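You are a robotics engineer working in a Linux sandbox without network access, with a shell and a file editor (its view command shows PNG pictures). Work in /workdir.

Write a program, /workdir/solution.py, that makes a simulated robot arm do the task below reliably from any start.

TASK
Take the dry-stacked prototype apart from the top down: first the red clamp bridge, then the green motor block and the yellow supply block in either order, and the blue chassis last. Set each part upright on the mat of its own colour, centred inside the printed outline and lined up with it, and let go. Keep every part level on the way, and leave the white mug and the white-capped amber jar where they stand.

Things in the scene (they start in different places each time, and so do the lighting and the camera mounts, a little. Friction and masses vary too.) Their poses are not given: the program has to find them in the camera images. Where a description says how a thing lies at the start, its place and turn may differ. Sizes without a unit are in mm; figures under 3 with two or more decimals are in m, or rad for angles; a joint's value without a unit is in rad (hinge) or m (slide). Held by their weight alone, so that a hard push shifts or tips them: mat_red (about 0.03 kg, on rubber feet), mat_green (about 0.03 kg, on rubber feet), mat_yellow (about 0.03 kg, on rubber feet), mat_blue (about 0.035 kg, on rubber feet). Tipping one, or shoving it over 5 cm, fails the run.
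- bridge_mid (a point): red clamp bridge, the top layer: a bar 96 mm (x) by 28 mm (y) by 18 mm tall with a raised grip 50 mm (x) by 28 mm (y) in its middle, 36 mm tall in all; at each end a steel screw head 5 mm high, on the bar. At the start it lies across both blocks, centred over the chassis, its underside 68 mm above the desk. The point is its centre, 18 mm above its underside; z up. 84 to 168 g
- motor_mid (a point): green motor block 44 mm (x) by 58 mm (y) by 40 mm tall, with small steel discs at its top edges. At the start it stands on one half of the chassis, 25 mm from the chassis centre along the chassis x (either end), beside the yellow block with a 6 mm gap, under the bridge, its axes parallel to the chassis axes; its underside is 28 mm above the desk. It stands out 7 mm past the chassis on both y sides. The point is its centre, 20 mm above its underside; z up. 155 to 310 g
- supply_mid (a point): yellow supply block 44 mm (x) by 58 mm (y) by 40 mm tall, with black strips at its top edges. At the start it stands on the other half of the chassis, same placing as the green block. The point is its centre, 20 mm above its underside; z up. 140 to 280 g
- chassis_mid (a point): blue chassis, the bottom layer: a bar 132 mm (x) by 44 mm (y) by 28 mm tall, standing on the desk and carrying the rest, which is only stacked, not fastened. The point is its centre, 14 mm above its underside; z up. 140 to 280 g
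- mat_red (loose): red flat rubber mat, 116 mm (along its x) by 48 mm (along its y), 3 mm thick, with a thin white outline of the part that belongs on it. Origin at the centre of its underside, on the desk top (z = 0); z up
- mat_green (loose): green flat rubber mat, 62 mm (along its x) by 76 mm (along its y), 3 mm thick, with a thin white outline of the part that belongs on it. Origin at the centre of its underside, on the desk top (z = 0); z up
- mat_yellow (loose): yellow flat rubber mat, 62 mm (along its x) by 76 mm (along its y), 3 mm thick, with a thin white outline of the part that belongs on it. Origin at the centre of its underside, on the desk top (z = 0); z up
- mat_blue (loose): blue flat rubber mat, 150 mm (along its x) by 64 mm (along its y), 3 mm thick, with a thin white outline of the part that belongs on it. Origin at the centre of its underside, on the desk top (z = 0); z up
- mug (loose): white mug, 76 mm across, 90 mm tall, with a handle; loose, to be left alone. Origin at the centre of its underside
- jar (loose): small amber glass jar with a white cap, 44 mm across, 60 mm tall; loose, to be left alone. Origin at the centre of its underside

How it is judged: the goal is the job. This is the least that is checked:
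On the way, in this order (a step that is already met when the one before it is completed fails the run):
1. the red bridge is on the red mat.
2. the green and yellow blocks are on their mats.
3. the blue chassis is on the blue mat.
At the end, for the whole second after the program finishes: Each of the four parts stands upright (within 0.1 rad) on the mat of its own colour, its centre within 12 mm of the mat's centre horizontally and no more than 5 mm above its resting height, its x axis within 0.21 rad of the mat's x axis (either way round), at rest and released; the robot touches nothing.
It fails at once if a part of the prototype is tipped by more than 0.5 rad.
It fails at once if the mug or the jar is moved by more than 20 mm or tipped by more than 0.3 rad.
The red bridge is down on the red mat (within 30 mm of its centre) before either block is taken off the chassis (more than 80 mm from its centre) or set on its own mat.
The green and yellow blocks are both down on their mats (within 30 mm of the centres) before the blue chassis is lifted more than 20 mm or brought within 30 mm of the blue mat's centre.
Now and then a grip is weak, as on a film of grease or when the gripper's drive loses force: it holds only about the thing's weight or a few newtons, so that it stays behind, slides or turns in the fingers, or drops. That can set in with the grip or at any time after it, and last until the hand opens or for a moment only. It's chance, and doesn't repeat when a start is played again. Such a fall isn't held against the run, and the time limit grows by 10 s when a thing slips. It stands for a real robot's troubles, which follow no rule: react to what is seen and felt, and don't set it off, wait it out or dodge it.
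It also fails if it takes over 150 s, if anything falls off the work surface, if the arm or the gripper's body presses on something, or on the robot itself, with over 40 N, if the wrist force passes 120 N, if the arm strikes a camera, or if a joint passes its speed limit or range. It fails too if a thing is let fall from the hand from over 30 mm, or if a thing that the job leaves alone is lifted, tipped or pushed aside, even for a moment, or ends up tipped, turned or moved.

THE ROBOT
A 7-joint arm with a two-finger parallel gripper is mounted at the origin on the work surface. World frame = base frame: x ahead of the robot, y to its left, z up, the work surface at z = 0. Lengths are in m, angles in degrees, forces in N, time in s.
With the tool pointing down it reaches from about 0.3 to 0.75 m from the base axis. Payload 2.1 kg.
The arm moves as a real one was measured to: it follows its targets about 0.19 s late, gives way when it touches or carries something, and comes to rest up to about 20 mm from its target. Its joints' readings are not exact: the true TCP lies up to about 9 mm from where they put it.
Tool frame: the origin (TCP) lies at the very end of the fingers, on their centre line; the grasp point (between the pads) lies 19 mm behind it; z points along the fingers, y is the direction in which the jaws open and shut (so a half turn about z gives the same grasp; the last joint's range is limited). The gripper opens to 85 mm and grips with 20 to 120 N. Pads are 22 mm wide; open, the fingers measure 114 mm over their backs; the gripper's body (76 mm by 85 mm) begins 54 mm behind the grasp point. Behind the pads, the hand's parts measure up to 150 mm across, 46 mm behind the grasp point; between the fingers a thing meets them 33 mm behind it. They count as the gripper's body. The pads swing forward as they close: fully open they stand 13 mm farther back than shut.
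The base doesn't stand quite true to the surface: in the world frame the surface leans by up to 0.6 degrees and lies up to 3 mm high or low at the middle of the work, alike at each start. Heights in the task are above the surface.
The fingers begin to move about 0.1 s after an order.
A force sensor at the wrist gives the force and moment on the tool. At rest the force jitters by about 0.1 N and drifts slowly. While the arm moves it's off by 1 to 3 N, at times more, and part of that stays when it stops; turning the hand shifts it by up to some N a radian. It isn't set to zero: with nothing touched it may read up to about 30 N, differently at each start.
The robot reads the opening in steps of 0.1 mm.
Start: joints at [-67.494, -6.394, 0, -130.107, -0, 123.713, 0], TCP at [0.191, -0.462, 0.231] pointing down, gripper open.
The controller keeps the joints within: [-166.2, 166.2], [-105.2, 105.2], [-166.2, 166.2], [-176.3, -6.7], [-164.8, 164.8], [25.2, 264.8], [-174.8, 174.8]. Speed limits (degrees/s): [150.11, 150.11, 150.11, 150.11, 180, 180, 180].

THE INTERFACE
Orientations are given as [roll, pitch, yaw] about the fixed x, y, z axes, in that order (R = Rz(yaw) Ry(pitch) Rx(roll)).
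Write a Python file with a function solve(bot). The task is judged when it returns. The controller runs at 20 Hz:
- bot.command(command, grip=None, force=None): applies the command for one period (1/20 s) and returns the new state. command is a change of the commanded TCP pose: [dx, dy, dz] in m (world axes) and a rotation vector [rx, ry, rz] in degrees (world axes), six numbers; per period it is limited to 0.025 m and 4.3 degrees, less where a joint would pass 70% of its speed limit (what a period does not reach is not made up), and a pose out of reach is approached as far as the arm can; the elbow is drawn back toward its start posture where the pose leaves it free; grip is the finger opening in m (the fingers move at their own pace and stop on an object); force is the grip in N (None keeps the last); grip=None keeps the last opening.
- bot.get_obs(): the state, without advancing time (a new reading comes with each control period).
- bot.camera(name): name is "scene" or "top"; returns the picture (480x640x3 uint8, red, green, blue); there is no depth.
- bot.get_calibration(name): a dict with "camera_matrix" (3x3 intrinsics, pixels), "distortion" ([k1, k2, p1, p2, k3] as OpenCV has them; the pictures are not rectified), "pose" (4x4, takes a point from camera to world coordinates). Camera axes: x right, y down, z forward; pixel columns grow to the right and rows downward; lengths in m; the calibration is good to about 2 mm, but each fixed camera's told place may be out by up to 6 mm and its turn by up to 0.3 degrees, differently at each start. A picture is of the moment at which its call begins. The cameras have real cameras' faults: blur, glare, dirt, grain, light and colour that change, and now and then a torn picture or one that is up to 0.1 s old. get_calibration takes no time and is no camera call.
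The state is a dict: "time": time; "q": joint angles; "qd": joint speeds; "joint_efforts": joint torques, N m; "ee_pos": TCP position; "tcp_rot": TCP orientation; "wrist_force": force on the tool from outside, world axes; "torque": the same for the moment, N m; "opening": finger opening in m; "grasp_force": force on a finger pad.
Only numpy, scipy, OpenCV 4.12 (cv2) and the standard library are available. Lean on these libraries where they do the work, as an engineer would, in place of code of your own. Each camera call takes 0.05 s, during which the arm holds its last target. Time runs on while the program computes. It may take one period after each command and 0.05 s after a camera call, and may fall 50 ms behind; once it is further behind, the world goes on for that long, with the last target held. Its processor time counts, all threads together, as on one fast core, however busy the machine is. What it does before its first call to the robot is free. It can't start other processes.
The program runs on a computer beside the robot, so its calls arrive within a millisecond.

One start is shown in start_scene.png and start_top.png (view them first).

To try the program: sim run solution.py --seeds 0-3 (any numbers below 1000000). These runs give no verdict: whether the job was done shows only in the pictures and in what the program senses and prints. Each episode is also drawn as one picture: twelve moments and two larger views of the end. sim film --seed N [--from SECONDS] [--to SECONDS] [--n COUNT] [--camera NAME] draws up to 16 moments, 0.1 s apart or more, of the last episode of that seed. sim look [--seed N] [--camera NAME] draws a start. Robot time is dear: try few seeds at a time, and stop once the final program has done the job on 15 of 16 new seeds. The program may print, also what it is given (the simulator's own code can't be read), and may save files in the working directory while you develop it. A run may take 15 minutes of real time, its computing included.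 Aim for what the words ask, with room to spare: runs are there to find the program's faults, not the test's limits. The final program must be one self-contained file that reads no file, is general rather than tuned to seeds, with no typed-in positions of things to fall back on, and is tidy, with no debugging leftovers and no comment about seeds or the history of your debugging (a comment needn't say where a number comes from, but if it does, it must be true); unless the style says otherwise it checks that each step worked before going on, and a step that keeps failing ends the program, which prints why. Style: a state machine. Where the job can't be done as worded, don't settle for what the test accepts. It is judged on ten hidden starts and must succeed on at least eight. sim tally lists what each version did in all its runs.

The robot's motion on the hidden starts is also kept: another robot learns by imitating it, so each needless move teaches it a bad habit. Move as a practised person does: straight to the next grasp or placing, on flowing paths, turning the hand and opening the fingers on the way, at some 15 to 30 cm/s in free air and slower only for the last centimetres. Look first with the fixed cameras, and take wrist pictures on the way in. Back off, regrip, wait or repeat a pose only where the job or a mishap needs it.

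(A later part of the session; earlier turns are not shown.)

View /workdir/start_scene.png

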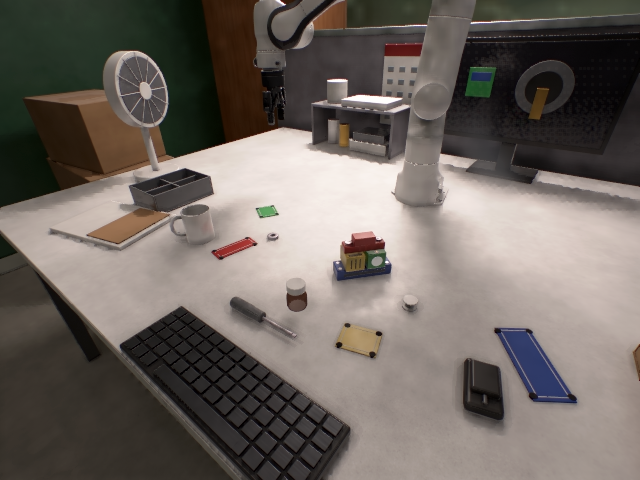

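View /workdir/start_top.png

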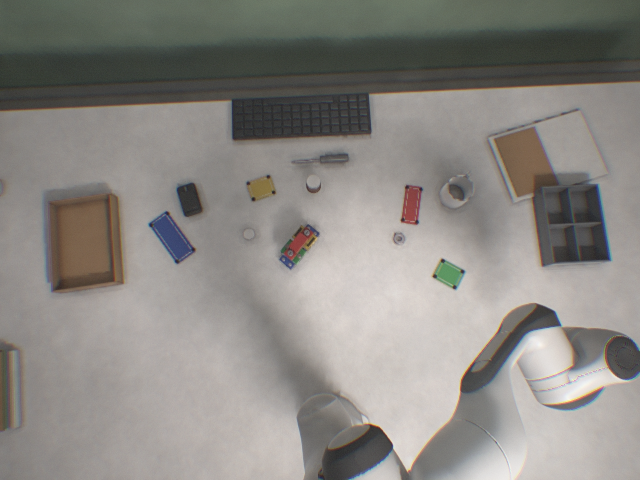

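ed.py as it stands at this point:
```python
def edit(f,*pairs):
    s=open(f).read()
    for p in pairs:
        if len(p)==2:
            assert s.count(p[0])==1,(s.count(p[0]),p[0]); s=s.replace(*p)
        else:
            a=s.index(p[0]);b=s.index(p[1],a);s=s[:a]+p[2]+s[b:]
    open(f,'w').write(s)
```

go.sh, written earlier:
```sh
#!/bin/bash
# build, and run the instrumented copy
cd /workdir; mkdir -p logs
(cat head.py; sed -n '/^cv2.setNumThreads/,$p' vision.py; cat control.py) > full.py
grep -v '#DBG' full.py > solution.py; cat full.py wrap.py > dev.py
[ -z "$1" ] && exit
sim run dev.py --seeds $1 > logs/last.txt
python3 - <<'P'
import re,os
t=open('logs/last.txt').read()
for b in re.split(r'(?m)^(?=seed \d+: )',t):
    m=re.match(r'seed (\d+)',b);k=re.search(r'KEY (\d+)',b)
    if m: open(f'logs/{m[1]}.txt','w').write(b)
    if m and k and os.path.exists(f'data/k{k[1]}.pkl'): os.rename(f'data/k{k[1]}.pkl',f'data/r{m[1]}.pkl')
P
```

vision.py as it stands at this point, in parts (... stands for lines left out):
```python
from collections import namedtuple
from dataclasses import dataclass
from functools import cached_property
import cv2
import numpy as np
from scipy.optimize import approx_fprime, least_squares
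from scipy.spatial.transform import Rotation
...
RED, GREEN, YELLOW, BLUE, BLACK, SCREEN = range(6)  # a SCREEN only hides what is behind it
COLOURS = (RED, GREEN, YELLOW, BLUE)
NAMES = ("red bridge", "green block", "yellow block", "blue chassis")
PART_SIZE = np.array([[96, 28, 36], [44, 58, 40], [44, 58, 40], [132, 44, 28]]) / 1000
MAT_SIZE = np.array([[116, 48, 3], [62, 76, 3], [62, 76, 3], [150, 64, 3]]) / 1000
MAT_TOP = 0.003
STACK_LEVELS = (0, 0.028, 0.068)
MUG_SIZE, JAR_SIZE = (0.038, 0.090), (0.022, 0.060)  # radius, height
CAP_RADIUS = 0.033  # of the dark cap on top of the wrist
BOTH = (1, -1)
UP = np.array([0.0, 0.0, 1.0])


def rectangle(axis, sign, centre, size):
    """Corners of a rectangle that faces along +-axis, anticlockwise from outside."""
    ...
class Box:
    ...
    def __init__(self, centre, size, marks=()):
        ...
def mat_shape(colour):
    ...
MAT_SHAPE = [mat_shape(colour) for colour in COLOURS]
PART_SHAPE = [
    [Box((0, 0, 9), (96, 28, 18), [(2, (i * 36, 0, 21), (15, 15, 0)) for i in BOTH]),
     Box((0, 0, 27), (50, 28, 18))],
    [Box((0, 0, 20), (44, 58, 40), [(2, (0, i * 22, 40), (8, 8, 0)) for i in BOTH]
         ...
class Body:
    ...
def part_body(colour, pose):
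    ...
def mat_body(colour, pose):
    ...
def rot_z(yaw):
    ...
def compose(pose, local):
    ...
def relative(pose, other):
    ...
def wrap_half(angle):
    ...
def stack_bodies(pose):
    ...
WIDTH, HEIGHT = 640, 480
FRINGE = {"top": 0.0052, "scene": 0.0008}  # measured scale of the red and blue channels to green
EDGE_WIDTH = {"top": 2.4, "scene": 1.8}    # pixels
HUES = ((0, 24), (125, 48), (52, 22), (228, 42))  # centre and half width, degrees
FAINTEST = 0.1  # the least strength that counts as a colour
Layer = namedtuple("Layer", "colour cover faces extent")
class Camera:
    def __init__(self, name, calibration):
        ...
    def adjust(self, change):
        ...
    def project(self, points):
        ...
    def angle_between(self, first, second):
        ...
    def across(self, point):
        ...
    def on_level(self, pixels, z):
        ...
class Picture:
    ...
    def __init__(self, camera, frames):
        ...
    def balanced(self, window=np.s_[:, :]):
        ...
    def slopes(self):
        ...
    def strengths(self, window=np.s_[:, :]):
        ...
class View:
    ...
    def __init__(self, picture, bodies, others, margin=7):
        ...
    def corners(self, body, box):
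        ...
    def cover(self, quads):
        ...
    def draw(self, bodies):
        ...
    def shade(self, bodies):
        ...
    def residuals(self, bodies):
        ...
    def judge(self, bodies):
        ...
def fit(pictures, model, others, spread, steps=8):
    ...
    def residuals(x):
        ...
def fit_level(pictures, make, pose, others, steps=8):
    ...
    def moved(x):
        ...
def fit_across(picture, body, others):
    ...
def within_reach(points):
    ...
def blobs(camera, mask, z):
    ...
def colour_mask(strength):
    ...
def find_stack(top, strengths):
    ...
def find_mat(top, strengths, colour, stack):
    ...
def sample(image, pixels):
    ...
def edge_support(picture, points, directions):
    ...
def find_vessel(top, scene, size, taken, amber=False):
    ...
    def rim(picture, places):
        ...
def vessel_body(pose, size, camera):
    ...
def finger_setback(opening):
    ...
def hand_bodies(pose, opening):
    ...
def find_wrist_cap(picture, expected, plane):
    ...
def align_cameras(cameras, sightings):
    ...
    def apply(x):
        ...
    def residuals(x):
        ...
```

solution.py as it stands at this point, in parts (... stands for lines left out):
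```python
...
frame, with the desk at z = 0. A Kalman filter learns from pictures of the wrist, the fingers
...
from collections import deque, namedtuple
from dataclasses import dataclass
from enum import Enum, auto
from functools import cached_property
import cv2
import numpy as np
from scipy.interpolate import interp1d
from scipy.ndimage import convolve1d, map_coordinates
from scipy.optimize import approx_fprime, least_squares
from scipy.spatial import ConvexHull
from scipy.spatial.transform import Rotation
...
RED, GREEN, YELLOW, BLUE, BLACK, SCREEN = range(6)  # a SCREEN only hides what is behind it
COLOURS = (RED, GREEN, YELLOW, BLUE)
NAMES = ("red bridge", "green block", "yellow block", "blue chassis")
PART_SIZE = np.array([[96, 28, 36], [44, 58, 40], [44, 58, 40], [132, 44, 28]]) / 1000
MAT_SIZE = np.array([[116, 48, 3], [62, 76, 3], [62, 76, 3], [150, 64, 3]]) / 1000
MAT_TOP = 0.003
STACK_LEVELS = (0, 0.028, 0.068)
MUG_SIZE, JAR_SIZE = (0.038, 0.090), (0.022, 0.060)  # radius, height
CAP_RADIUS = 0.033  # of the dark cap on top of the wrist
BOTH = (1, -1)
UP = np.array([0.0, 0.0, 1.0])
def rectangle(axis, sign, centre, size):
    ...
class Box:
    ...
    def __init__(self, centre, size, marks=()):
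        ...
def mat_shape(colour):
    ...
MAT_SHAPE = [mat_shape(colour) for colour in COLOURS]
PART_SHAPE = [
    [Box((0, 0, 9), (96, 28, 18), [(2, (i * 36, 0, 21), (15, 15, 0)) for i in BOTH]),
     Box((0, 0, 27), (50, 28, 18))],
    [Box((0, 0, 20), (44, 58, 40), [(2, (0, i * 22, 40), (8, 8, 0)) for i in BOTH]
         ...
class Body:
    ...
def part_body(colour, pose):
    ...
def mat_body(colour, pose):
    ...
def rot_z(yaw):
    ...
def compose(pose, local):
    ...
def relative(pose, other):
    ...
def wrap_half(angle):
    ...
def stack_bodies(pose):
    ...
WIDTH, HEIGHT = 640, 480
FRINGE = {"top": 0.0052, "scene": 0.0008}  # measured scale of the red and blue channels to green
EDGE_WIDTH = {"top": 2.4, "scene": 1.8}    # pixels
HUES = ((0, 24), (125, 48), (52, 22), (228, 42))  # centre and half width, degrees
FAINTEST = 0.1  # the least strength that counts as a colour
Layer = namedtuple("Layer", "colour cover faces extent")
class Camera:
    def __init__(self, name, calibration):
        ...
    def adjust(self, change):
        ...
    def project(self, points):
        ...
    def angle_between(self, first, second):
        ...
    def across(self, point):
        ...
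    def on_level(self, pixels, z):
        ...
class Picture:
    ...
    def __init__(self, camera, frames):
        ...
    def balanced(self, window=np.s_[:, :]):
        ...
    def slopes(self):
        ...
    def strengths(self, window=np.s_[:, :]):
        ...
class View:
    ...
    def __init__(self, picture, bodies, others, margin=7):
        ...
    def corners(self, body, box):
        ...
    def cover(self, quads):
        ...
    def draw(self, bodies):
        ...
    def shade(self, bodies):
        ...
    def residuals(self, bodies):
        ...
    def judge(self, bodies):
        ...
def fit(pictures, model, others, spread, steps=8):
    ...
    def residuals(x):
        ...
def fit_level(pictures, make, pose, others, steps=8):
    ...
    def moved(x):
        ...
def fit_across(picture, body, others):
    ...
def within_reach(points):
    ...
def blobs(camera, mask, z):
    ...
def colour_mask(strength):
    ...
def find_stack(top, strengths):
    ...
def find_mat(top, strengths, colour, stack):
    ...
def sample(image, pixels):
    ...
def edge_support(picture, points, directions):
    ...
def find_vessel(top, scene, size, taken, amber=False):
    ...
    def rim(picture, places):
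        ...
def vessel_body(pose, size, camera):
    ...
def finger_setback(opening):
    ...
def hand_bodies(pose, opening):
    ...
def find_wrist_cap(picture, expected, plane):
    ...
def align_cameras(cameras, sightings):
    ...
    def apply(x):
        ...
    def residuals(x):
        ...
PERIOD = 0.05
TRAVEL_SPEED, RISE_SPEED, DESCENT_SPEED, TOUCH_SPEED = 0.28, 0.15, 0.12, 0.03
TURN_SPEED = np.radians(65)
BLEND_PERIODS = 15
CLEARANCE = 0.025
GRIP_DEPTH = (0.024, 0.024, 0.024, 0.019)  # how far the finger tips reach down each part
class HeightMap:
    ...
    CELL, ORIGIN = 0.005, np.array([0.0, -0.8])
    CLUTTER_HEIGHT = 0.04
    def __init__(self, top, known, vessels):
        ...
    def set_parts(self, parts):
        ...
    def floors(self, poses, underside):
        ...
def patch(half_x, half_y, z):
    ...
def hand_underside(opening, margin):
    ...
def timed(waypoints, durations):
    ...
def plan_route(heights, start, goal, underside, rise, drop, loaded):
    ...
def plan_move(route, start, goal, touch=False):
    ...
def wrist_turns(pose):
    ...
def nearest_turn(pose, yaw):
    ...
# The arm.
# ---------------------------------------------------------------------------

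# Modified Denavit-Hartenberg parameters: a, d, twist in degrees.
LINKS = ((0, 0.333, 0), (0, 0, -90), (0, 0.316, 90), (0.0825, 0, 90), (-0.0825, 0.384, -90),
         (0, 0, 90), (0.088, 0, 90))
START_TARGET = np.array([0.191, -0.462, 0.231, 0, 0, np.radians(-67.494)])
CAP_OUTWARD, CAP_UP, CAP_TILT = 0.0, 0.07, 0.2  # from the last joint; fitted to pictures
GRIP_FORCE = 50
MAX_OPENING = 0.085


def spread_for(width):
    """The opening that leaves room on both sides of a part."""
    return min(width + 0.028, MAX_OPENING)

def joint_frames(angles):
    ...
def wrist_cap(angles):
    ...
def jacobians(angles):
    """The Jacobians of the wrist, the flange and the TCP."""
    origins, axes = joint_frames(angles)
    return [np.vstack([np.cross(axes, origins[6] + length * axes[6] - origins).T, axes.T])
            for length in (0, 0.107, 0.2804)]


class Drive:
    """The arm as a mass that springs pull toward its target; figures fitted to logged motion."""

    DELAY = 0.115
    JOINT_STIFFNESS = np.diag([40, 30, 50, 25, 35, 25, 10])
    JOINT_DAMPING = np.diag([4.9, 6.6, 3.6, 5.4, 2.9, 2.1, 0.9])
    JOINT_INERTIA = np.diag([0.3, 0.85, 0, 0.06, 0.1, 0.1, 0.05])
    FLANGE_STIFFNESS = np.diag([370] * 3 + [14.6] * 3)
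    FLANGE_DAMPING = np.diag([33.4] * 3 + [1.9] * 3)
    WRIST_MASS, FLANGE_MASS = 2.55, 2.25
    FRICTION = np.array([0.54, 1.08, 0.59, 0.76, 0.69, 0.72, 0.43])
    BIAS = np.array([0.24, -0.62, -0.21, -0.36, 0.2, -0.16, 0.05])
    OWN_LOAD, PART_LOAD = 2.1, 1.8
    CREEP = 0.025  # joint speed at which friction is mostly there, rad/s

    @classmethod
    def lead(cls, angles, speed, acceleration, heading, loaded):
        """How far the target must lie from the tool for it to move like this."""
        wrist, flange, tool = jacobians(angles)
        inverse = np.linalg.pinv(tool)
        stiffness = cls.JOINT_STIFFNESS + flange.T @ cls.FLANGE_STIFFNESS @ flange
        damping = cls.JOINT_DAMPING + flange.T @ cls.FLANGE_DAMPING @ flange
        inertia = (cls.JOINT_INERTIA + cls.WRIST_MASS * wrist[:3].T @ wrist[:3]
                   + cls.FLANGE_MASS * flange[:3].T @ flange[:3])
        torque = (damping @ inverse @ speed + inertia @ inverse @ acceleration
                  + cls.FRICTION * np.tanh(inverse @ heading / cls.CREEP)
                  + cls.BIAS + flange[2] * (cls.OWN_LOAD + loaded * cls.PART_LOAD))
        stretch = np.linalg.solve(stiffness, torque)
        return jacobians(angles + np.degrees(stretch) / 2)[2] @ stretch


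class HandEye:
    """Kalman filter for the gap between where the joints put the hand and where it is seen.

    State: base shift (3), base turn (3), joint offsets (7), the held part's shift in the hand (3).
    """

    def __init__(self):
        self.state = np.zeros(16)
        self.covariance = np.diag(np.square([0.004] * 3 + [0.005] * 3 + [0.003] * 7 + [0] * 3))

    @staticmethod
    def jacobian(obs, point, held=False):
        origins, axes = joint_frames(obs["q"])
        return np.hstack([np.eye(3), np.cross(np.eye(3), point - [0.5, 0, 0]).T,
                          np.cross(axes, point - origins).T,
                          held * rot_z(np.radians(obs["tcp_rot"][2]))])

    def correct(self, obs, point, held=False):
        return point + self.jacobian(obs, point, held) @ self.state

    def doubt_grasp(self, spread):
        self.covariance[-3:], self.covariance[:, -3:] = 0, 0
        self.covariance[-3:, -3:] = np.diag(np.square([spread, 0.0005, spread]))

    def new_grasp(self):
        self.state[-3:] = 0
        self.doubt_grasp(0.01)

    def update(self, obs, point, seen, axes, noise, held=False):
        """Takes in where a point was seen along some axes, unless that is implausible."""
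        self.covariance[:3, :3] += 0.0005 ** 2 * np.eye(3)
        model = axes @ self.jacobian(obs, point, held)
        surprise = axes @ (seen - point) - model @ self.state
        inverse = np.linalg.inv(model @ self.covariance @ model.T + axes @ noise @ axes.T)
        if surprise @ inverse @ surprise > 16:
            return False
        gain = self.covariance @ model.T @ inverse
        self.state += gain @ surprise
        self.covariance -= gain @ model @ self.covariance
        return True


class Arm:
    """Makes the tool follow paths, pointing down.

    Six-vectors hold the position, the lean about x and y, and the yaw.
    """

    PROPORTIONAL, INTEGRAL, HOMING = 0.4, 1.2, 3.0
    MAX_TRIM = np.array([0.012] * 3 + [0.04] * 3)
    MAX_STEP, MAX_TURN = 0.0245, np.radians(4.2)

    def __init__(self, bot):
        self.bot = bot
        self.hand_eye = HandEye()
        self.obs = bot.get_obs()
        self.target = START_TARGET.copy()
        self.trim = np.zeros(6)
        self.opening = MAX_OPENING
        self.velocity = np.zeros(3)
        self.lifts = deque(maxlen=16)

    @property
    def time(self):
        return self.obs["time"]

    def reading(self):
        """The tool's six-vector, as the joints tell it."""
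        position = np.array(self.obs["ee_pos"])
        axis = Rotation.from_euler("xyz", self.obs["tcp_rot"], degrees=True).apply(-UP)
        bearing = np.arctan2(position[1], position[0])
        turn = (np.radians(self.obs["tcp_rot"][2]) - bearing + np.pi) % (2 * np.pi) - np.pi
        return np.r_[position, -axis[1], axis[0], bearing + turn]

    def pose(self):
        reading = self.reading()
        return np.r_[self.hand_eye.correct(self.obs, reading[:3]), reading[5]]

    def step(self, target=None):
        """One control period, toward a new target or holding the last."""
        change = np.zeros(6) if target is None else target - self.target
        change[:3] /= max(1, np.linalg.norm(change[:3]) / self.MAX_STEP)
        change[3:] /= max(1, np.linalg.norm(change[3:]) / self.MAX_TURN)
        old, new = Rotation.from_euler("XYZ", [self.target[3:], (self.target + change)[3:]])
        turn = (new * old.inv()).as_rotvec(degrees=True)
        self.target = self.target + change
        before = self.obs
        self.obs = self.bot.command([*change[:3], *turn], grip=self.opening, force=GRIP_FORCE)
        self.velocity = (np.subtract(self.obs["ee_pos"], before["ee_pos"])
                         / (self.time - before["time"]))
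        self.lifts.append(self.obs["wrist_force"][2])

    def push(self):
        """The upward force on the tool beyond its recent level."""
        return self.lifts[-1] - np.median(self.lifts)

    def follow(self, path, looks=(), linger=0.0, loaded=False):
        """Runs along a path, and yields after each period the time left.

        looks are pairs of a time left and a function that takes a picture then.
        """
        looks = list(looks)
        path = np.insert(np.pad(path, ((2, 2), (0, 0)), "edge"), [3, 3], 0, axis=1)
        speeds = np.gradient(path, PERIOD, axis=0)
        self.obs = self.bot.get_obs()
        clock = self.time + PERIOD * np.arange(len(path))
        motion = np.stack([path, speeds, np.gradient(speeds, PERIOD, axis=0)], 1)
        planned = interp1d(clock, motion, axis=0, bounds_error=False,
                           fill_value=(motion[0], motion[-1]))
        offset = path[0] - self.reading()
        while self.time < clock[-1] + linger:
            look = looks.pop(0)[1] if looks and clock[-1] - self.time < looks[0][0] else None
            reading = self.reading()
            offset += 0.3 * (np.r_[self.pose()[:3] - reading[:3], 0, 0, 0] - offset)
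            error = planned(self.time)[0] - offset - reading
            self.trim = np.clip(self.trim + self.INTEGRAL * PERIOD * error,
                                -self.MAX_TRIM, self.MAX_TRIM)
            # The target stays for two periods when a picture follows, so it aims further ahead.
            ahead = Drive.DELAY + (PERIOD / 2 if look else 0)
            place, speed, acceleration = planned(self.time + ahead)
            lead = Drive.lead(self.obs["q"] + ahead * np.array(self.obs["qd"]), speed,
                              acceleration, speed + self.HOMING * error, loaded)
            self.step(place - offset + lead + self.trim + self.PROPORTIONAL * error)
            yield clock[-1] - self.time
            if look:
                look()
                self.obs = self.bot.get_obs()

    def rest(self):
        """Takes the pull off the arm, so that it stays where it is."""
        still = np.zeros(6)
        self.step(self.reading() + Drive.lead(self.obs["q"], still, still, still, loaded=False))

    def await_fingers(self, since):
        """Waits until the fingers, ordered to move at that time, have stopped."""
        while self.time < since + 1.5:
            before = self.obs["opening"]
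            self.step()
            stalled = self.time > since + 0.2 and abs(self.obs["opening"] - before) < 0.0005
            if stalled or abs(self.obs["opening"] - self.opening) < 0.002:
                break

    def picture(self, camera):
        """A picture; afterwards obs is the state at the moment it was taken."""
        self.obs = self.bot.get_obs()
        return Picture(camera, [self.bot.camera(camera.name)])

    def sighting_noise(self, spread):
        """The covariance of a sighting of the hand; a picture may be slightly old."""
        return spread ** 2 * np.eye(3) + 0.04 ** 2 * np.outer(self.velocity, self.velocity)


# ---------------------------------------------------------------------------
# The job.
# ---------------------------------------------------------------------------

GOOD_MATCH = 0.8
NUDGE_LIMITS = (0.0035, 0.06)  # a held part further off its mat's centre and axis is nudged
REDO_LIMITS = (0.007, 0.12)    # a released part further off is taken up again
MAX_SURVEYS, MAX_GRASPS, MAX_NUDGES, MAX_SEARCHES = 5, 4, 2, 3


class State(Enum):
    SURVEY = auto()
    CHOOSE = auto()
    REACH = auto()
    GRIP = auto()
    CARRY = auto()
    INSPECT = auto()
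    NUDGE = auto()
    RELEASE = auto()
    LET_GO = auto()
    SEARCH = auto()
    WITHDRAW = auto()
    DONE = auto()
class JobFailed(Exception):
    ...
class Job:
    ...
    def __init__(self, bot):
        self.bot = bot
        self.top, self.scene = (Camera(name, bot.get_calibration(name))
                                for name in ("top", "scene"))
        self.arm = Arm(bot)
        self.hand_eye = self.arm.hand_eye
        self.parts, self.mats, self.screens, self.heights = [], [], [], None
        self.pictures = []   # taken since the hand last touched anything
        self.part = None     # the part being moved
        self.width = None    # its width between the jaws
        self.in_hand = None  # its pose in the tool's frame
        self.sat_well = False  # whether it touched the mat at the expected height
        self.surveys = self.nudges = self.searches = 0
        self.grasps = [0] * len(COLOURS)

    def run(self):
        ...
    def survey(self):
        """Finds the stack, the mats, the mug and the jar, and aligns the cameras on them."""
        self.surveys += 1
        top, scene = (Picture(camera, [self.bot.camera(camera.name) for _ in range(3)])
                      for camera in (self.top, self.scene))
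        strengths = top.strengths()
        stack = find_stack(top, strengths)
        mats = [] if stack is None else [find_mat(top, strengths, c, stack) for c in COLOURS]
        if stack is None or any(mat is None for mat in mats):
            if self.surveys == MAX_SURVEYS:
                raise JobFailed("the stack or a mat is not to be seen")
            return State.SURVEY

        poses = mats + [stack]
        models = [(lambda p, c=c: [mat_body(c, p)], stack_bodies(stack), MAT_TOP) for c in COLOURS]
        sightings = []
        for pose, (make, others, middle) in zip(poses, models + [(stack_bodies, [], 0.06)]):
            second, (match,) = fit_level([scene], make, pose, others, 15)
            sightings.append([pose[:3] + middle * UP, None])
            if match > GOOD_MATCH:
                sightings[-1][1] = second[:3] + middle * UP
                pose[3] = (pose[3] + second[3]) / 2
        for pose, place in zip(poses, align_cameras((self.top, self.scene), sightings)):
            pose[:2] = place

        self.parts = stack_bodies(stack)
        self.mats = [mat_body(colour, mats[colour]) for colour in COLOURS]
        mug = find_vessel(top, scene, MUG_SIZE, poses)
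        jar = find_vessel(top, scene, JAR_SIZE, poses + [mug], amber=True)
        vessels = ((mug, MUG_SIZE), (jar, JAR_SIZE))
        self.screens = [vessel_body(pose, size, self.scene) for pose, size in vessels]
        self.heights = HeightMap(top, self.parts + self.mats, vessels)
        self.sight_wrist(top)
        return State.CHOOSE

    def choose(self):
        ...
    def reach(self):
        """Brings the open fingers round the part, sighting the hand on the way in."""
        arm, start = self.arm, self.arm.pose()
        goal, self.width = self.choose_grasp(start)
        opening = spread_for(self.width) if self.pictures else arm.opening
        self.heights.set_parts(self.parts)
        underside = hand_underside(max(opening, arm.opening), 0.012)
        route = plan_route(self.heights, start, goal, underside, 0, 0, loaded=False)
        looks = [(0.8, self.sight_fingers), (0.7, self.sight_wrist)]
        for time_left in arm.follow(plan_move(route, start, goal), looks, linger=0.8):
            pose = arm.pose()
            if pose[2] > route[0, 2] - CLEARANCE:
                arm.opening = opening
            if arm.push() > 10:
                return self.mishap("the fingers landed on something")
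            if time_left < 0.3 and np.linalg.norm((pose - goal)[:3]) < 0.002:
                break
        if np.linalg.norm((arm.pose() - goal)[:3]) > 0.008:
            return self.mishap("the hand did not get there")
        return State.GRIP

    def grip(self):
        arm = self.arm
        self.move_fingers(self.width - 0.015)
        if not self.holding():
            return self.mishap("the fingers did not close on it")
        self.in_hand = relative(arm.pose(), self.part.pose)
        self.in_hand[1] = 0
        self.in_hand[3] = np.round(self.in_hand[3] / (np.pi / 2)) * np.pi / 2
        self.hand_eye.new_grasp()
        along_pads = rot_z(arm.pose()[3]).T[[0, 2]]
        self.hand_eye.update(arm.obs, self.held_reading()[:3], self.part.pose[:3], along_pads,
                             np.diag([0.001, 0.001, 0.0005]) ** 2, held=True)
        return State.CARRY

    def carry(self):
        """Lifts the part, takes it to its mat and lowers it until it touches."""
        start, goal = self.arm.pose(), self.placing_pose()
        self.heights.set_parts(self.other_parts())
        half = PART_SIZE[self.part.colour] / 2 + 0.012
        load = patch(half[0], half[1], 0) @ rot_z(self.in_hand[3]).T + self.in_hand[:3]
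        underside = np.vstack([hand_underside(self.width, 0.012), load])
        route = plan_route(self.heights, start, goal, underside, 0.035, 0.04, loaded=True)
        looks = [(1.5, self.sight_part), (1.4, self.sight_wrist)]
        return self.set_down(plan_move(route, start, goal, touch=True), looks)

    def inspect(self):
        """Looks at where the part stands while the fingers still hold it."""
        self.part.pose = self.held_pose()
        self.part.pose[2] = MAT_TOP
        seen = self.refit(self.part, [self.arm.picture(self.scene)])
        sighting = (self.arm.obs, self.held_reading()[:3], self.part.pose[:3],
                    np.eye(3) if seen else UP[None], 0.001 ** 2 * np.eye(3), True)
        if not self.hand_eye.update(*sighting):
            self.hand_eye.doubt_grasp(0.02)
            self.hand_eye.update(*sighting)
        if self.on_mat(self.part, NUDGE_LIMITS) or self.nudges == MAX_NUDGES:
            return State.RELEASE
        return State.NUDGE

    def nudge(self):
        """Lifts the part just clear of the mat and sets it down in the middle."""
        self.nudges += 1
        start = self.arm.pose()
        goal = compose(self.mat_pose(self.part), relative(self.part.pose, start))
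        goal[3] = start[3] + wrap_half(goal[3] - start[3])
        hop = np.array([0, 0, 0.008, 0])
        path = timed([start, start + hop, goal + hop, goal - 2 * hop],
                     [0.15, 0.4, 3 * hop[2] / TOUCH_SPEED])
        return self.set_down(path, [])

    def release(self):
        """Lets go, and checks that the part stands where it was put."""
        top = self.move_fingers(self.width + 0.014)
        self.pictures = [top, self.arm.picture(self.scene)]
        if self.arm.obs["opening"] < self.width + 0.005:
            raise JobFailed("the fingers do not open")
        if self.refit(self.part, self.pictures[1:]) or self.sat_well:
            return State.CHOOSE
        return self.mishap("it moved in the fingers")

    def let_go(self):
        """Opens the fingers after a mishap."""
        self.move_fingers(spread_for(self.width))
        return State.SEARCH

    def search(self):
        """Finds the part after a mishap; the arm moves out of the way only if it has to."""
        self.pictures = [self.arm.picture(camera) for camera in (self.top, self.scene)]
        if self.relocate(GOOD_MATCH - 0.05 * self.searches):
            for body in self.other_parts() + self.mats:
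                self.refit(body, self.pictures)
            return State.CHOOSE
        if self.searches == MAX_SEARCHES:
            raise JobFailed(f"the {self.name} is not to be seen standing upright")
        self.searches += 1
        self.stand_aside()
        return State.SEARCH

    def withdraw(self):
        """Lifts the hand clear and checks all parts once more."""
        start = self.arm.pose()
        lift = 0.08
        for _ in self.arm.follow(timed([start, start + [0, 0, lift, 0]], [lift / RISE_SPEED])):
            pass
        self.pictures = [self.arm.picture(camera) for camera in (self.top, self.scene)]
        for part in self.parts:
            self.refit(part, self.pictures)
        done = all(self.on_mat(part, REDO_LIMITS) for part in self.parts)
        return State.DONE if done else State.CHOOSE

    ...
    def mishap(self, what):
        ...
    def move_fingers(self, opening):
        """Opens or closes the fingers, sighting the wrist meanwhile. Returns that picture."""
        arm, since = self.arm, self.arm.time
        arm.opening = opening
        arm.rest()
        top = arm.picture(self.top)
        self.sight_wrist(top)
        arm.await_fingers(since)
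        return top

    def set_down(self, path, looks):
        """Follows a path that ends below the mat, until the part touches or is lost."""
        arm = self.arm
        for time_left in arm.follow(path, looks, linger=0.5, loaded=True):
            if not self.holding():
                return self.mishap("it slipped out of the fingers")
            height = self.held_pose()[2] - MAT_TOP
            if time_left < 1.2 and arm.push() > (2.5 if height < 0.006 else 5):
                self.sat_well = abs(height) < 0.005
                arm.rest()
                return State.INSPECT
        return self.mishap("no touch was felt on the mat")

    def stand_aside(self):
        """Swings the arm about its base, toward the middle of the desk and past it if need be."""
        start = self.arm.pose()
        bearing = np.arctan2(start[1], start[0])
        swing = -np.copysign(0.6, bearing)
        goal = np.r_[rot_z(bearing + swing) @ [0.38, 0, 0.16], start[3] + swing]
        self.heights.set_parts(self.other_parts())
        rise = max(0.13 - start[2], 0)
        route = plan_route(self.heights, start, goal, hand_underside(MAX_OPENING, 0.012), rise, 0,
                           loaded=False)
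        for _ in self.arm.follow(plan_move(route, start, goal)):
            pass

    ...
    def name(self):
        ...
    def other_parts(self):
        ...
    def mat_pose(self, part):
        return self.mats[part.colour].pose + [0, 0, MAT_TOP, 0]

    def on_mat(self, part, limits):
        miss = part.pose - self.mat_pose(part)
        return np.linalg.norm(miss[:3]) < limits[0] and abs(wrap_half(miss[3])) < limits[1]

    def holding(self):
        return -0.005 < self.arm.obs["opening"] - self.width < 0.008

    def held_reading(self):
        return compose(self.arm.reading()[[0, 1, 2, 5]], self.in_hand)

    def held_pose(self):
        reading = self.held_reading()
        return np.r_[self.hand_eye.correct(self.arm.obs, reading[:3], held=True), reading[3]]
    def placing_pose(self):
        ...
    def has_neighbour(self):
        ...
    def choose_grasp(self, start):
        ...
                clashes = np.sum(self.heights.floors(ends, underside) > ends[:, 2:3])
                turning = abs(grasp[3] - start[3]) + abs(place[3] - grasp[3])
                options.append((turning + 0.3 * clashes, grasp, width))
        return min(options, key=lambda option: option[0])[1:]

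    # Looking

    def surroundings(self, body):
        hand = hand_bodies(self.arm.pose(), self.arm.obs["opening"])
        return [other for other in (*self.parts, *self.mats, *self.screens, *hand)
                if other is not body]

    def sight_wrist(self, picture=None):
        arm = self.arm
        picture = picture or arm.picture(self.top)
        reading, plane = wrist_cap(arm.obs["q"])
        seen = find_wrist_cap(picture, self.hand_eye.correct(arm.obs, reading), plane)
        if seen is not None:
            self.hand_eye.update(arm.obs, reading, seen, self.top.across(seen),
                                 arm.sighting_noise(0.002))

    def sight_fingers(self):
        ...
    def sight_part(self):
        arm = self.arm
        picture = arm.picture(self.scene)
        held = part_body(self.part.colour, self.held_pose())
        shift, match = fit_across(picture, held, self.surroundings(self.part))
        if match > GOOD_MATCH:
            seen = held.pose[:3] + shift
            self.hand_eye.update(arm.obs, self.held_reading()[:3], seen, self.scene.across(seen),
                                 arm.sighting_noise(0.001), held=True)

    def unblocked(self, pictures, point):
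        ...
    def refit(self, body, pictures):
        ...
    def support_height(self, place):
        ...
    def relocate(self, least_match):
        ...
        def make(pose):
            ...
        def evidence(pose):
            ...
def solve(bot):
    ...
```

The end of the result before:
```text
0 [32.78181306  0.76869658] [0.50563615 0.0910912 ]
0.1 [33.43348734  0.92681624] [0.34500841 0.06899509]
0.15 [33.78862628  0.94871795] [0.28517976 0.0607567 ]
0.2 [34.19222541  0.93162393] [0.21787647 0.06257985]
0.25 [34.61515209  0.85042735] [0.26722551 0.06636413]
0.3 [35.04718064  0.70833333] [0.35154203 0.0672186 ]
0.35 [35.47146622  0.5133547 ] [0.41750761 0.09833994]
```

```bash
cd /workdir; python3 - <<'E'
from ed import edit
edit('vision.py',("CAP_RADIUS = 0.033","CAP_RADIUS = 0.034"))
edit('control.py',("0.0, 0.07, 0.2 ","0.0, 0.07, 0.16 "),
("        offset = path[0] - self.reading()\n","        offset = path[0] - self.reading()\n        grasp_shift = self.hand_eye.grasp_shift.copy()\n"),
("            offset += 0.3 * (np.r_[self.pose()[:3] - reading[:3], 0, 0, 0] - offset)","            slid = rot_z(reading[5]) @ (self.hand_eye.grasp_shift - grasp_shift)\n            offset += 0.3 * (np.r_[self.pose()[:3] + slid - reading[:3], 0, 0, 0] - offset)"),
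("    @staticmethod\n","    @property\n    def grasp_shift(self):\n        return self.state[-3:]\n\n    @staticmethod\n"),
("(0.0035, 0.06)","(0.004, 0.08)"),("(0.007, 0.12)   ","(0.008, 0.14)  "),
("        self.pictures = []   # taken since the hand last touched anything\n","        self.placed = None   # the part released last\n"),
("        self.lifts = deque(maxlen=16)\n","        self.lifts = deque(maxlen=16)\n        self.latest = {}  # each camera's last picture\n"),
("        return Picture(camera, [self.bot.camera(camera.name)])","        self.latest[camera] = Picture(camera, [self.bot.camera(camera.name)])\n        return self.latest[camera]"),
("    def surroundings","    @property\n    def pictures(self):\n        return list(self.arm.latest.values())\n\n    def take_pictures(self):\n        for camera in (self.top, self.scene):\n            self.arm.picture(camera)\n\n    def surroundings"),
("        self.sight_wrist(top)\n        return State.CHOOSE","        return State.CHOOSE"),
("self, picture=None):\n        arm = self.arm\n        picture = picture or ","self):\n        arm = self.arm\n        picture = "),
(" Returns that picture.",""),
("        top = arm.picture(self.top)\n        self.sight_wrist(top)\n        arm.await_fingers(since)\n        return top\n","        self.sight_wrist()\n        arm.await_fingers(since)\n"),
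("[(0.8, self.sight_fingers), (0.7, self.sight_wrist)]","[(0.75, self.sight_fingers), (0.65, self.sight_wrist)]"),
("[(1.5, self.sight_part), (1.4, self.sight_wrist)]","[(1.4, self.sight_part), (1.3, self.sight_wrist)]"),
("        return State.GRIP\n",'''        return State.GRIP if self.placed is None else State.CONFIRM

    def confirm(self):
        """Checks the part released last, now that the hand no longer hides it."""
        placed, self.placed = self.placed, None
        if placed is self.part:
            return State.GRIP
        self.refit(placed, self.pictures)
        return State.GRIP if self.on_mat(placed, REDO_LIMITS) else State.CHOOSE
'''),
("    GRIP = auto()","    CONFIRM = auto()\n    GRIP = auto()"),
("self.width - 0.015)","self.width - 0.01)"),
('''        if not self.holding():
            return self.mishap("the fingers did not close on it")''','''        if abs(arm.obs["opening"] - self.width) > 0.005 or arm.obs["grasp_force"] < WEAK_FORCE:
            return self.mishap("the fingers have no firm hold")'''),
("GRIP_FORCE = 50\n","GRIP_FORCE, WEAK_FORCE = 50, 20\n"),
("    def holding","    def held_reading",""),
("    def inspect","    def nudge",'''    def inspect(self):
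        """Looks at where the part stands while the fingers still hold it."""
        standing = np.r_[self.held_pose()[:2], MAT_TOP]
        self.update_held(standing, UP[None], 0.001 ** 2 * np.eye(3))
        self.sight_part()
        self.part.pose = self.held_pose()
        self.part.pose[2] = MAT_TOP
        print("   stands", (relative(self.mat_pose(self.part), self.part.pose)[:2] * 1e3).round(1))  #DBG
        if self.on_mat(self.part, NUDGE_LIMITS) or self.nudges >= MAX_NUDGES:
            return State.RELEASE
        return State.NUDGE

'''),
("    def release","    def let_go",'''    def release(self):
        """Lets go; a part that did not sit true in the fingers is looked for afresh."""
        self.move_fingers(self.width + 0.014)
        if self.arm.obs["opening"] < self.width + 0.005:
            raise JobFailed("the fingers do not open")
        self.placed = self.part
        picture = self.arm.picture(self.scene)
        if self.sat_well or self.refit(self.part, [picture]):
            return State.CHOOSE
        return State.SEARCH

'''),
('''has to."""
        self.pictures = [self.arm.picture(camera) for camera in (self.top, self.scene)]''','''has to."""
        self.take_pictures()'''),
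("self.pictures = [self.arm.picture(camera) for camera in (self.top, self.scene)]","self.take_pictures()"),
("        for time_left in arm.follow(path, looks",'                print("   touch"','''        start, since = arm.pose(), arm.time
        for time_left in arm.follow(path, looks, linger=0.5, loaded=True):
            if arm.obs["opening"] < self.width - 0.006:
                return self.mishap("it slipped out of the fingers")
            if arm.obs["grasp_force"] < WEAK_FORCE:
                print("   weak", round(arm.time, 2), round(arm.obs["grasp_force"], 1))  #DBG
                if np.linalg.norm((arm.pose() - start)[:3]) < 0.003:
                    return self.mishap("the grip gave way")
                self.hand_eye.doubt_grasp(0.008)
            miss = self.held_pose() - self.mat_pose(self.part)
            height = miss[2]
            if arm.time > since + 0.6 and arm.push() > (2.5 if height < 0.006 else 6):
                if np.hypot(*miss[:2]) > 0.025 or height > 0.03:
                    return State.BACK_OFF
'''),
("for time_left in arm.follow(path, looks, linger=0.5","for _ in arm.follow(path, looks, linger=0.5"),
("    INSPECT = auto()","    BACK_OFF = auto()\n    INSPECT = auto()"),
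("    def inspect",'''    def back_off(self):
        """Lifts the part clear of something that it met on the way."""
        self.bumps += 1
        if self.bumps > MAX_BUMPS:
            raise JobFailed(f"the {self.name} keeps meeting something on the way")
        self.lift(0.03, loaded=True)
        return State.CARRY

    def inspect'''),
("MAX_SEARCHES = 5, 4, 2, 3","MAX_SEARCHES, MAX_BUMPS = 5, 5, 2, 3, 3"),
("self.surveys = self.nudges = self.searches = 0","self.surveys = self.nudges = self.searches = self.bumps = 0"),
("        start = self.arm.pose()\n        lift = 0.08","        self.take_pictures()","        self.lift(0.07)\n"),
("    def stand_aside",'''    def lift(self, height, loaded=False):
        start = self.arm.pose()
        path = timed([start, start + [0, 0, height, 0]], [height / RISE_SPEED])
        for _ in self.arm.follow(path, loaded=loaded):
            pass

    def stand_aside'''),
('''            self.hand_eye.update(arm.obs, self.held_reading()[:3], seen, self.scene.across(seen),
                                 arm.sighting_noise(0.001), held=True)
''','''            self.update_held(seen, self.scene.across(seen), arm.sighting_noise(0.0015))

    def update_held(self, seen, axes, noise):
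        """Takes in where the held part is; if that is a surprise, it has slid in the fingers."""
        sighting = (self.arm.obs, self.held_reading()[:3], seen, axes, noise)
        if not self.hand_eye.update(*sighting, held=True):
            self.hand_eye.doubt_grasp(0.01)
            self.hand_eye.update(*sighting, held=True)
'''))
E
./go.sh 0-5; grep -vE 'cap|kf|REACH|CHOOSE|CARRY|INSPECT|RELEASE|GRIP|CONFIRM|fingers 0|part 0' logs/last.txt|cut -c1-170
```

```text
seed 0: ran (28.05 s, 0.45 s of it while the program computed)
  peaks (forces smoothed over 0.04 s; joint_speed as a share of its limit): {'wrist_N': 10.13, 'joint_speed': 0.41}
  printed:
    KEY 588953
    0.00 SURVEY
       reach err [ 0.6 -0.4 -1.4  2.9] 0.0 red bridge 0.028
       grip 0.02726 49.62749261409044 [-2.5000e+00 -2.2000e+00 -1.0700e+01  6.2825e+03]
       touch -1.8 [ 15. -16. -27.] [-0.2 -0.   0.  -0.   0.2  5.1] [ 0.9  1.8 -0.8  1.9 -1.4  2.5] est [3.6 2.3]
       stands [2.2 0.4]
       reach err [-1.   0.5 -1.6 -2.1] 0.05 yellow block 0.058
       refit 0 [0.95 0.92] moved [ -0.3  -1.1   0.  -37.2] vs mat [1.7 1.4] -0.04
       grip 0.057304 54.610047340393066 [ 5.0000e-01  0.0000e+00 -1.1100e+01  6.2856e+03]
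       touch -3.6 [  5.  -2. -26.] [-0.2 -0.3  0.  -0.1  0.3 17.2] [ 0.2 -1.1 -0.9 -1.3 -1.1 -0.2] est [-0.3 -0.7]
       stands [-1.9 -2. ]
       refit 1 [0.93 0.88] moved [ 0.3  0.1  0.  13.6] vs mat [ 201.9 -135.8] 0.927
       reach err [-0.1 -1.6 -0.4 -1.1] 0.25 green block 0.044
       refit 2 [0.95 0.97] moved [ 1.4  3.8  0.  10.2] vs mat [-0.6 -5.8] 0.012
       grip 0.043268 52.15151488780975 [-1.2000e+00  2.2000e+00 -1.4000e+01  4.7139e+03]
       touch -2.0 [  7.  -1. -13.] [ 0.1  0.2 -0.1 -0.3 -0.1  4.1] [ 1.5 -0.4 -0.3  2.1 -2.4 -2.1] est [ 1.1 -0.8]
       stands [ 0.1 -1.1]
       refit 3 [0.97] moved [-0.4 -0.8  0.  -6.8] vs mat [-15.5 366.1] -1.477
       reach err [-0.5  0.2  0.3  2.8] 0.25 blue chassis 0.044
       refit 1 [0.94 0.94] moved [ 0.5  2.3  0.  -8. ] vs mat [-1.1 -3.2] -0.006
       grip 0.043152 53.16034018993378 [ 1.0000e-01 -1.0000e-01 -7.6000e+00  6.2808e+03]
       touch 0.8 [  2.   2. -14.] [-0.3 -0.4 -0.2 -0.4 -0.1  3.8] [0.3 1.5 0.4 3.9 1.4 2.2] est [-0.5  1.4]
       stands [0.4 1.9]
    25.28 WITHDRAW
       refit 0 [0.93 0.91] moved [ -0.3   0.1   0.  -14.2] vs mat [2.  1.5] -0.055
       refit 1 [0.94 0.95] moved [-0.1  0.   0.  -3. ] vs mat [-1.1 -3.2] -0.009
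       refit 2 [0.95 0.97] moved [-0.  -0.   0.  -0.7] vs mat [-0.5 -5.8] 0.011
       refit 3 [0.91] moved [-0.7 -0.2  0.  -6.1] vs mat [0.9 2.3] -0.009
    Done: all four parts are on their mats.
seed 1: ran (29.61 s, 0.41 s of it while the program computed)
  peaks (forces smoothed over 0.04 s; joint_speed as a share of its limit): {'wrist_N': 9.77, 'joint_speed': 0.37}
  printed:
    KEY 526183
    0.00 SURVEY
       reach err [ 0.1 -0.7 -1.7 -0.2] -0.45 red bridge 0.028
       grip 0.02726 50.26063486933708 [-1.0000e+00  2.5000e+00 -9.7000e+00  6.2943e+03]
       touch -0.3 [  1. -11. -22.] [-0.5 -0.3 -0.1  0.1  0.3  4.4] [ 1.  -1.2 -0.1  1.2 -3.8  0. ] est [-0.2  1.3]
       stands [0.7 0.5]
       refit 2 [0.95 0.95] moved [ 2.3  0.2  0.  -6. ] vs mat [-162.9 -188.4] -0.374
       reach err [-0.7 -0.4  0.2 -0.7] 0.25 yellow block 0.058
       refit 0 [0.96 0.93] moved [ 4.3  4.1  0.  -6.2] vs mat [6.5 1.3] -0.008
       grip 0.057188 56.15840971469879 [-0.0000e+00  6.0000e-01 -1.2400e+01  6.2841e+03]
       touch -0.2 [  7.  -0. -10.] [-0.4  0.  -0.2  0.1  1.8  9.1] [ 1.  -0.   0.4  2.1 -1.   0.4] est [ 0.7 -0.2]
       stands [ 0.3 -0.3]
       refit 1 [0.93 0.92] moved [  2.4   0.4   0.  -26.9] vs mat [  29.6 -367.6] -0.221
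       reach err [-1.2 -0.2  0.3  0.7] 0.25 green block 0.058
       grip 0.057188 56.88136160373688 [ 5.0000e-01  4.0000e-01 -1.3000e+01  6.2824e+03]
       touch -2.9 [  8.  -3. -11.] [-0.2 -0.1 -0.   0.2  0.2  4.7] [ 1.3 -0.4 -0.5  1.5 -2.2  1. ] est [ 0.  -0.4]
       stands [-0.2 -1. ]
       refit 3 [0.95 0.98] moved [  0.3   0.1   0.  -11. ] vs mat [-190.   161.7] -0.272
       reach err [-0.2 -0.4  0.4 -0.2] 0.25 blue chassis 0.044
       refit 1 [0.95 0.95] moved [  2.3   3.3   0.  -24.5] vs mat [-2.1 -4.5] -0.026
       grip 0.043036 53.44006597995758 [-5.0000e-01  4.0000e-01 -8.3000e+00  6.2834e+03]
       touch 1.4 [  0.  -2. -26.] [-0.3 -0.5 -0.5 -0.4 -0.2 19.9] [ 0.2  1.2  0.7 -2.  -2.1 -0.1] est [1.1 1.3]
       stands [0.3 1.2]
    26.86 WITHDRAW
       refit 0 [0.96 0.93] moved [0.  0.1 0.  2.5] vs mat [6.6 1.4] -0.005
       refit 1 [0.95 0.94] moved [ 0.1  0.1  0.  -2.7] vs mat [-2.1 -4.7] -0.029
       refit 2 [0.96 0.96] moved [1.  0.4 0.  6.1] vs mat [-0.7 -0.6] 0.004
       refit 3 [0.96] moved [ 2.3  0.3  0.  -7.5] vs mat [-1.9  0.8] -0.007
    Done: all four parts are on their mats.
seed 2: ran (28.23 s, 0.48 s of it while the program computed)
  peaks (forces smoothed over 0.04 s; joint_speed as a share of its limit): {'wrist_N': 13.04, 'joint_speed': 0.3}
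  printed:
    KEY 721587
    0.00 SURVEY
       reach err [ 0.4 -0.7  1.4  1.2] 0.25 red bridge 0.028
       grip 0.027144 50.23588389158249 [-1.3000e+00 -1.1000e+00 -1.3100e+01  3.1399e+03]
       touch -0.0 [  4.  -2. -17.] [-0.2 -0.2  0.1 -0.1 -0.1  5.5] [-1.3  0.2  0.5  1.3 -0.5  1.9] est [-1.4 -0.7]
       stands [-2.3 -0.8]
       refit 1 [0.93 0.93] moved [  0.6   1.3   0.  -10.8] vs mat [-95.2 537.9] -0.009
       reach err [ 0.7  1.1 -0.3  0.6] 0.25 green block 0.058
       refit 0 [0.94 0.87] moved [-0.  -1.   0.  -0.1] vs mat [-2.8  0.1] -0.001
       grip 0.057304 55.65678298473358 [-6.0000e-01 -2.4000e+00 -1.2100e+01  3.1402e+03]
       touch 3.1 [ 6.  1. -6.] [-0.5 -0.5 -0.8 -0.3  0.   2.8] [ 0.7  1.   0.6 -0.3 -2.  -0.5] est [-0.2  1. ]
       stands [-0.5  1.6]
       refit 2 [0.94 0.96] moved [ -0.4   0.5   0.  -14.7] vs mat [ 95.2 118.8] -0.148
       reach err [0.1 0.9 1.1 2.2] 0.25 yellow block 0.058
       refit 1 [0.88 0.9 ] moved [0.5 2.9 0.  1.8] vs mat [ 0.8 -1.1] 0.003
       grip 0.057188 55.73951840400696 [-3.0000e-01 -1.5000e+00 -1.3500e+01  3.1383e+03]
       touch -2.4 [ -1.  -0. -28.] [-0.1 -0.   0.1  0.2  0.1  6.6] [ 1.2 -0.4 -0.1 -2.2 -0.4  0.4] est [1.3 0.2]
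       stands [ 0.7 -1.4]
       refit 3 [0.95] moved [ 1.  -0.3  0.  -7.3] vs mat [-160.7 -278.9] -0.819
       reach err [-1.3 -0.5  0.3 -0.5] 0.25 blue chassis 0.044
       refit 2 [0.95 0.95] moved [ 3.1  3.3  0.  -8.7] vs mat [-0.5 -5.8] -0.009
       grip 0.043036 53.176648020744324 [ 0.0000e+00  9.0000e-01 -8.3000e+00  3.1417e+03]
       touch -1.8 [  5.   6. -27.] [-0.3  0.1 -0.3 -0.2 -0.2  2.7] [ 1.1  0.9  0.2  0.  -0.9 -0.8] est [-1.  -0.4]
       stands [-0.2  0.6]
    25.42 WITHDRAW
       refit 0 [0.95 0.85] moved [ 0.2  0.   0.  -8.1] vs mat [-3.  -0.1] -0.009
       refit 1 [0.88 0.9 ] moved [ 0.1  0.2  0.  -2.9] vs mat [ 0.8 -1.3] 0.0
       refit 2 [0.95 0.96] moved [-0.  -0.   0.  -1.7] vs mat [-0.5 -5.8] -0.011
       refit 3 [0.95] moved [ 2.3  2.1  0.  -2.9] vs mat [2.4 2.2] -0.001
    Done: all four parts are on their mats.
seed 3: ran (33.17 s, 0.32 s of it while the program computed)
  peaks (forces smoothed over 0.04 s; joint_speed as a share of its limit): {'wrist_N': 8.96, 'joint_speed': 0.45}
  printed:
    KEY 65885
    0.00 SURVEY
       reach err [ 0.3 -0.4 -1.7 -1.9] -0.1 red bridge 0.028
       grip 0.02726 49.931356720626354 [-2.4000e+00  2.0000e+00 -8.6000e+00  3.1542e+03]
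       touch -2.3 [  2.  -2. -10.] [-0.3  0.  -0.  -0.2  0.1  7.2] [ 0.  -0.7 -0.9 -2.3 -0.8  3.6] est [-4.5  0.6]
       stands [-2.4  1.7]
       refit 2 [0.96 0.96] moved [-0.2 -0.   0.   2. ] vs mat [  -9.4 -342. ] -0.31
       reach err [-0.2 -0.4  1.6 -0.9] 0.3 yellow block 0.058
       refit 0 [0.97 0.94] moved [ 3.9  5.1  0.  -8. ] vs mat [2.  6.2] -0.012
       grip 0.057188 55.34639596939087 [-9.0000e-01  6.0000e-01 -1.2900e+01  3.1437e+03]
       touch -1.3 [13. -1. -5.] [ 0.2 -0.2 -0.   0.  -0.3  3.1] [ 1.  -0.6  0.1  1.3 -0.7 -0. ] est [ 0.3 -0.6]
       stands [-0.2 -0.5]
       refit 1 [0.95 0.95] moved [0.5 0.8 0.  1.6] vs mat [ 359.7 -645.1] 0.197
       reach err [-0.5 -1.   1.5 -1.8] 0.2 green block 0.058
       refit 2 [0.97 0.96] moved [2.8 1.2 0.  9.5] vs mat [-3.  -1.6] 0.009
       grip 0.057188 56.08096361160278 [-1.0000e+00  1.3000e+00 -1.3600e+01  3.1446e+03]
       touch 0.3 [  5.  10. -33.] [-0.7 -0.6 -0.4  0.2 -0.6  8.5] [-1.2 -0.7  0.2 -1.4  0.2 -1.6] est [-0.8 -1.6]
       stands [-2.4 -1.4]
       refit 3 [0.97 0.97] moved [ 0.3  0.6  0.  -1.4] vs mat [-47.6 263.8] -0.925
       reach err [-0.  -1.2  1.3  1.1] 0.3 blue chassis 0.044
       refit 1 [0.96 0.96] moved [  2.8   2.4   0.  -17.9] vs mat [-3.8 -4.9] -0.017
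       grip 0.043036 54.72124099731445 [-2.0000e+00  1.7000e+00 -8.3000e+00  3.1415e+03]
       touch -2.2 [  3.   2. -12.] [-0.2 -0.1  0.1  0.4  1.1  7.1] [ 0.7  1.4  0.1  2.4 -1.1  2.8] est [-5.3 -0.6]
       stands [-4.   0.4]
    30.40 WITHDRAW
       refit 0 [0.97 0.94] moved [ 0.1 -0.   0.  -0. ] vs mat [2.1 6.2] -0.012
       refit 1 [0.96 0.96] moved [-0.   0.1  0.  -1.4] vs mat [-3.8 -4.9] -0.018
       refit 3 [0.96] moved [ 1.5  2.5  0.  -4.8] vs mat [-1.2  1.5] -0.007
    Done: all four parts are on their mats.
seed 4: ran (26.86 s, 0.26 s of it while the program computed)
  peaks (forces smoothed over 0.04 s; joint_speed as a share of its limit): {'wrist_N': 11.72, 'joint_speed': 0.42}
  printed:
    KEY 283587
    0.00 SURVEY
       reach err [-0.9 -0.5 -1.2 -3.2] -0.65 red bridge 0.028
       grip 0.02726 50.099853314459324 [ 9.0000e-01  2.5000e+00 -1.0900e+01  3.1466e+03]
       touch 1.4 [ 10.   1. -13.] [ 0.  -0.2 -0.4  0.   0.1  3.6] [-0.5  0.7 -0.4  0.4 -0.7  3.1] est [-1.1 -0.1]
       stands [-0.6 -0.2]
       refit 2 [0.95 0.98] moved [-0.3 -0.1  0.   5.2] vs mat [ 140.4 -188.7] 0.194
       reach err [-1.1  0.4  1.5  1.7] 0.25 yellow block 0.058
       refit 0 [0.95 0.92] moved [ 0.4 -1.1  0.  -3.1] vs mat [-1.5  0.5] -0.006
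       grip 0.057188 56.26863241195679 [ 6.0000e-01 -1.0000e-01 -1.3700e+01  3.1407e+03]
       touch -1.7 [ 9. -2. -3.] [-0.   0.1  0.3  0.2  0.7  3.9] [ 0.7 -0.  -1.9  1.9 -1.7  1.8] est [0.3 0. ]
       stands [-0.1 -1.2]
       refit 1 [0.92] moved [-1.3  0.7  0.  20.7] vs mat [ 74.4 220.8] 0.635
       reach err [-0.2  0.5  1.3  1.3] 0.25 green block 0.058
       refit 2 [0.95 0.96] moved [  1.9   2.9   0.  -16.3] vs mat [-2.  -4.2] -0.019
       grip 0.057188 55.6402462720871 [-7.0000e-01 -1.0000e-01 -1.3300e+01  3.1405e+03]
       touch -0.8 [  2.   1. -19.] [-0.7 -0.6 -0.3  0.1 -0.1 10.2] [ 1.2  1.1  0.   2.5 -1.3 -2.1] est [0.6 1.4]
       stands [ 0.4 -0. ]
       reach err [-0.1  0.4  1.5 -1.9] 0.3 blue chassis 0.044
       refit 1 [0.94 0.92] moved [ 1.3  0.1  0.  -8. ] vs mat [-0.8 -0.7] -0.006
       grip 0.043036 53.18950831890106 [-5.0000e-01 -3.0000e-01 -8.4000e+00  3.1435e+03]
       touch -1.1 [ 9. -7. -0.] [-0.3 -0.5 -0.1 -0.1  2.3  3.4] [ 0.6 -1.5 -0.2 -2.  -0.1 -4.5] est [ 0.4 -1.1]
       stands [-0.3 -0.9]
    24.16 WITHDRAW
       refit 0 [0.95 0.92] moved [ 0.  -0.   0.  -1.5] vs mat [-1.6  0.5] -0.007
       refit 1 [0.94 0.92] moved [-0.2 -0.1  0.   0.5] vs mat [-0.7 -0.5] -0.005
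       refit 2 [0.95 0.96] moved [0.3 0.1 0.  2.7] vs mat [-2.3 -4.3] -0.016
       refit 3 [0.95] moved [ 3.   2.8  0.  16.3] vs mat [-2.8 -4.1] 0.02
    Done: all four parts are on their mats.
seed 5: ran (26.77 s, 0.27 s of it while the program computed)
  peaks (forces smoothed over 0.04 s; joint_speed as a share of its limit): {'wrist_N': 11.38, 'joint_speed': 0.33}
  printed:
    KEY 215147
    0.00 SURVEY
       reach err [ 0.2  0.1  1.8 -0.8] 0.25 red bridge 0.028
       grip 0.027144 49.98253835365176 [-4.0000e-01  9.0000e-01 -1.2000e+01  6.2914e+03]
       touch 0.3 [  3.   4. -13.] [-0.3  0.3  0.1  0.1  0.1  9.8] [ 0.2  1.   0.7 -1.9 -0.7 -0.2] est [0.6 0.8]
       stands [-0.4 -0.6]
       refit 2 [0.95] moved [ 0.5  0.2  0.  -5.1] vs mat [ -38.1 -243.1] -0.248
       reach err [-1.   0.1  1.5  5.5] 0.2 yellow block 0.058
       refit 0 [0.96] moved [ 3.5  0.8  0.  -7.4] vs mat [-3.5 -2.4] -0.007
       grip 0.057072 56.97079360485077 [ 2.0000e-01  5.0000e-01 -1.4400e+01  6.2778e+03]
       touch -0.3 [  1.  -3. -14.] [-0.2 -0.1 -0.   0.3  0.3  6.9] [ 0.1 -0.2  0.1  1.7 -3.4  0.6] est [-0.3 -0.2]
       stands [-1.3 -1. ]
       refit 1 [0.93 0.93] moved [ 0.3  0.3  0.  -4.7] vs mat [-465.5  292.8] 0.025
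       reach err [-1.1 -0.3  1.1 -0.9] 0.25 green block 0.058
       refit 2 [0.97] moved [  1.3   2.3   0.  -12.5] vs mat [-1.7 -3.6] -0.013
       grip 0.057188 56.597705483436584 [ 0.000e+00  8.000e-01 -1.390e+01  6.284e+03]
       touch 1.1 [ -3.   5. -23.] [-0.  -0.6 -0.5 -0.2  0.1 12.2] [-0.5  1.3  0.7 -0.5 -0.6  0.1] est [-1.1  0.5]
       stands [-1.5  0.2]
       refit 3 [0.95 0.99] moved [-0.3  0.4  0.  -4.9] vs mat [-173.7 -290.6] -1.093
       reach err [-1.2  0.7  1.2  0.9] 0.25 blue chassis 0.044
       refit 1 [0.94 0.92] moved [ 0.3 -1.2  0.  -7.8] vs mat [-2.5  1. ] -0.007
       grip 0.043036 53.623908162117004 [ 1.0000e+00 -1.0000e-01 -9.1000e+00  6.2824e+03]
       touch -0.5 [ 4.  4. -7.] [ 0.1 -0.  -0.1 -0.1  1.6  4.2] [ 0.8  1.7  0.1  2.2 -1.2  4.8] est [-1.2 -1.1]
       stands [1.3 0.8]
    24.07 WITHDRAW
       refit 1 [0.94 0.91] moved [ 0.  -0.   0.   1.3] vs mat [-2.5  1. ] -0.005
       refit 2 [0.94 0.96] moved [  0.4  -0.2   0.  -15.4] vs mat [-2.3 -3.5] -0.029
       refit 3 [0.96] moved [ 1.6  3.1  0.  -5.5] vs mat [4.2 2.8] -0.009
    Done: all four parts are on their mats.
seed 0 drawn, picture: /workdir/pics/film_23_0.png
seed 1 drawn, picture: /workdir/pics/film_23_1.png
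seed 2 drawn, picture: /workdir/pics/film_23_2.png
seed 3 drawn, picture: /workdir/pics/film_23_3.png
seed 4 drawn, picture: /workdir/pics/film_23_4.png
seed 5 drawn, picture: /workdir/pics/film_23_5.png
6 run
```

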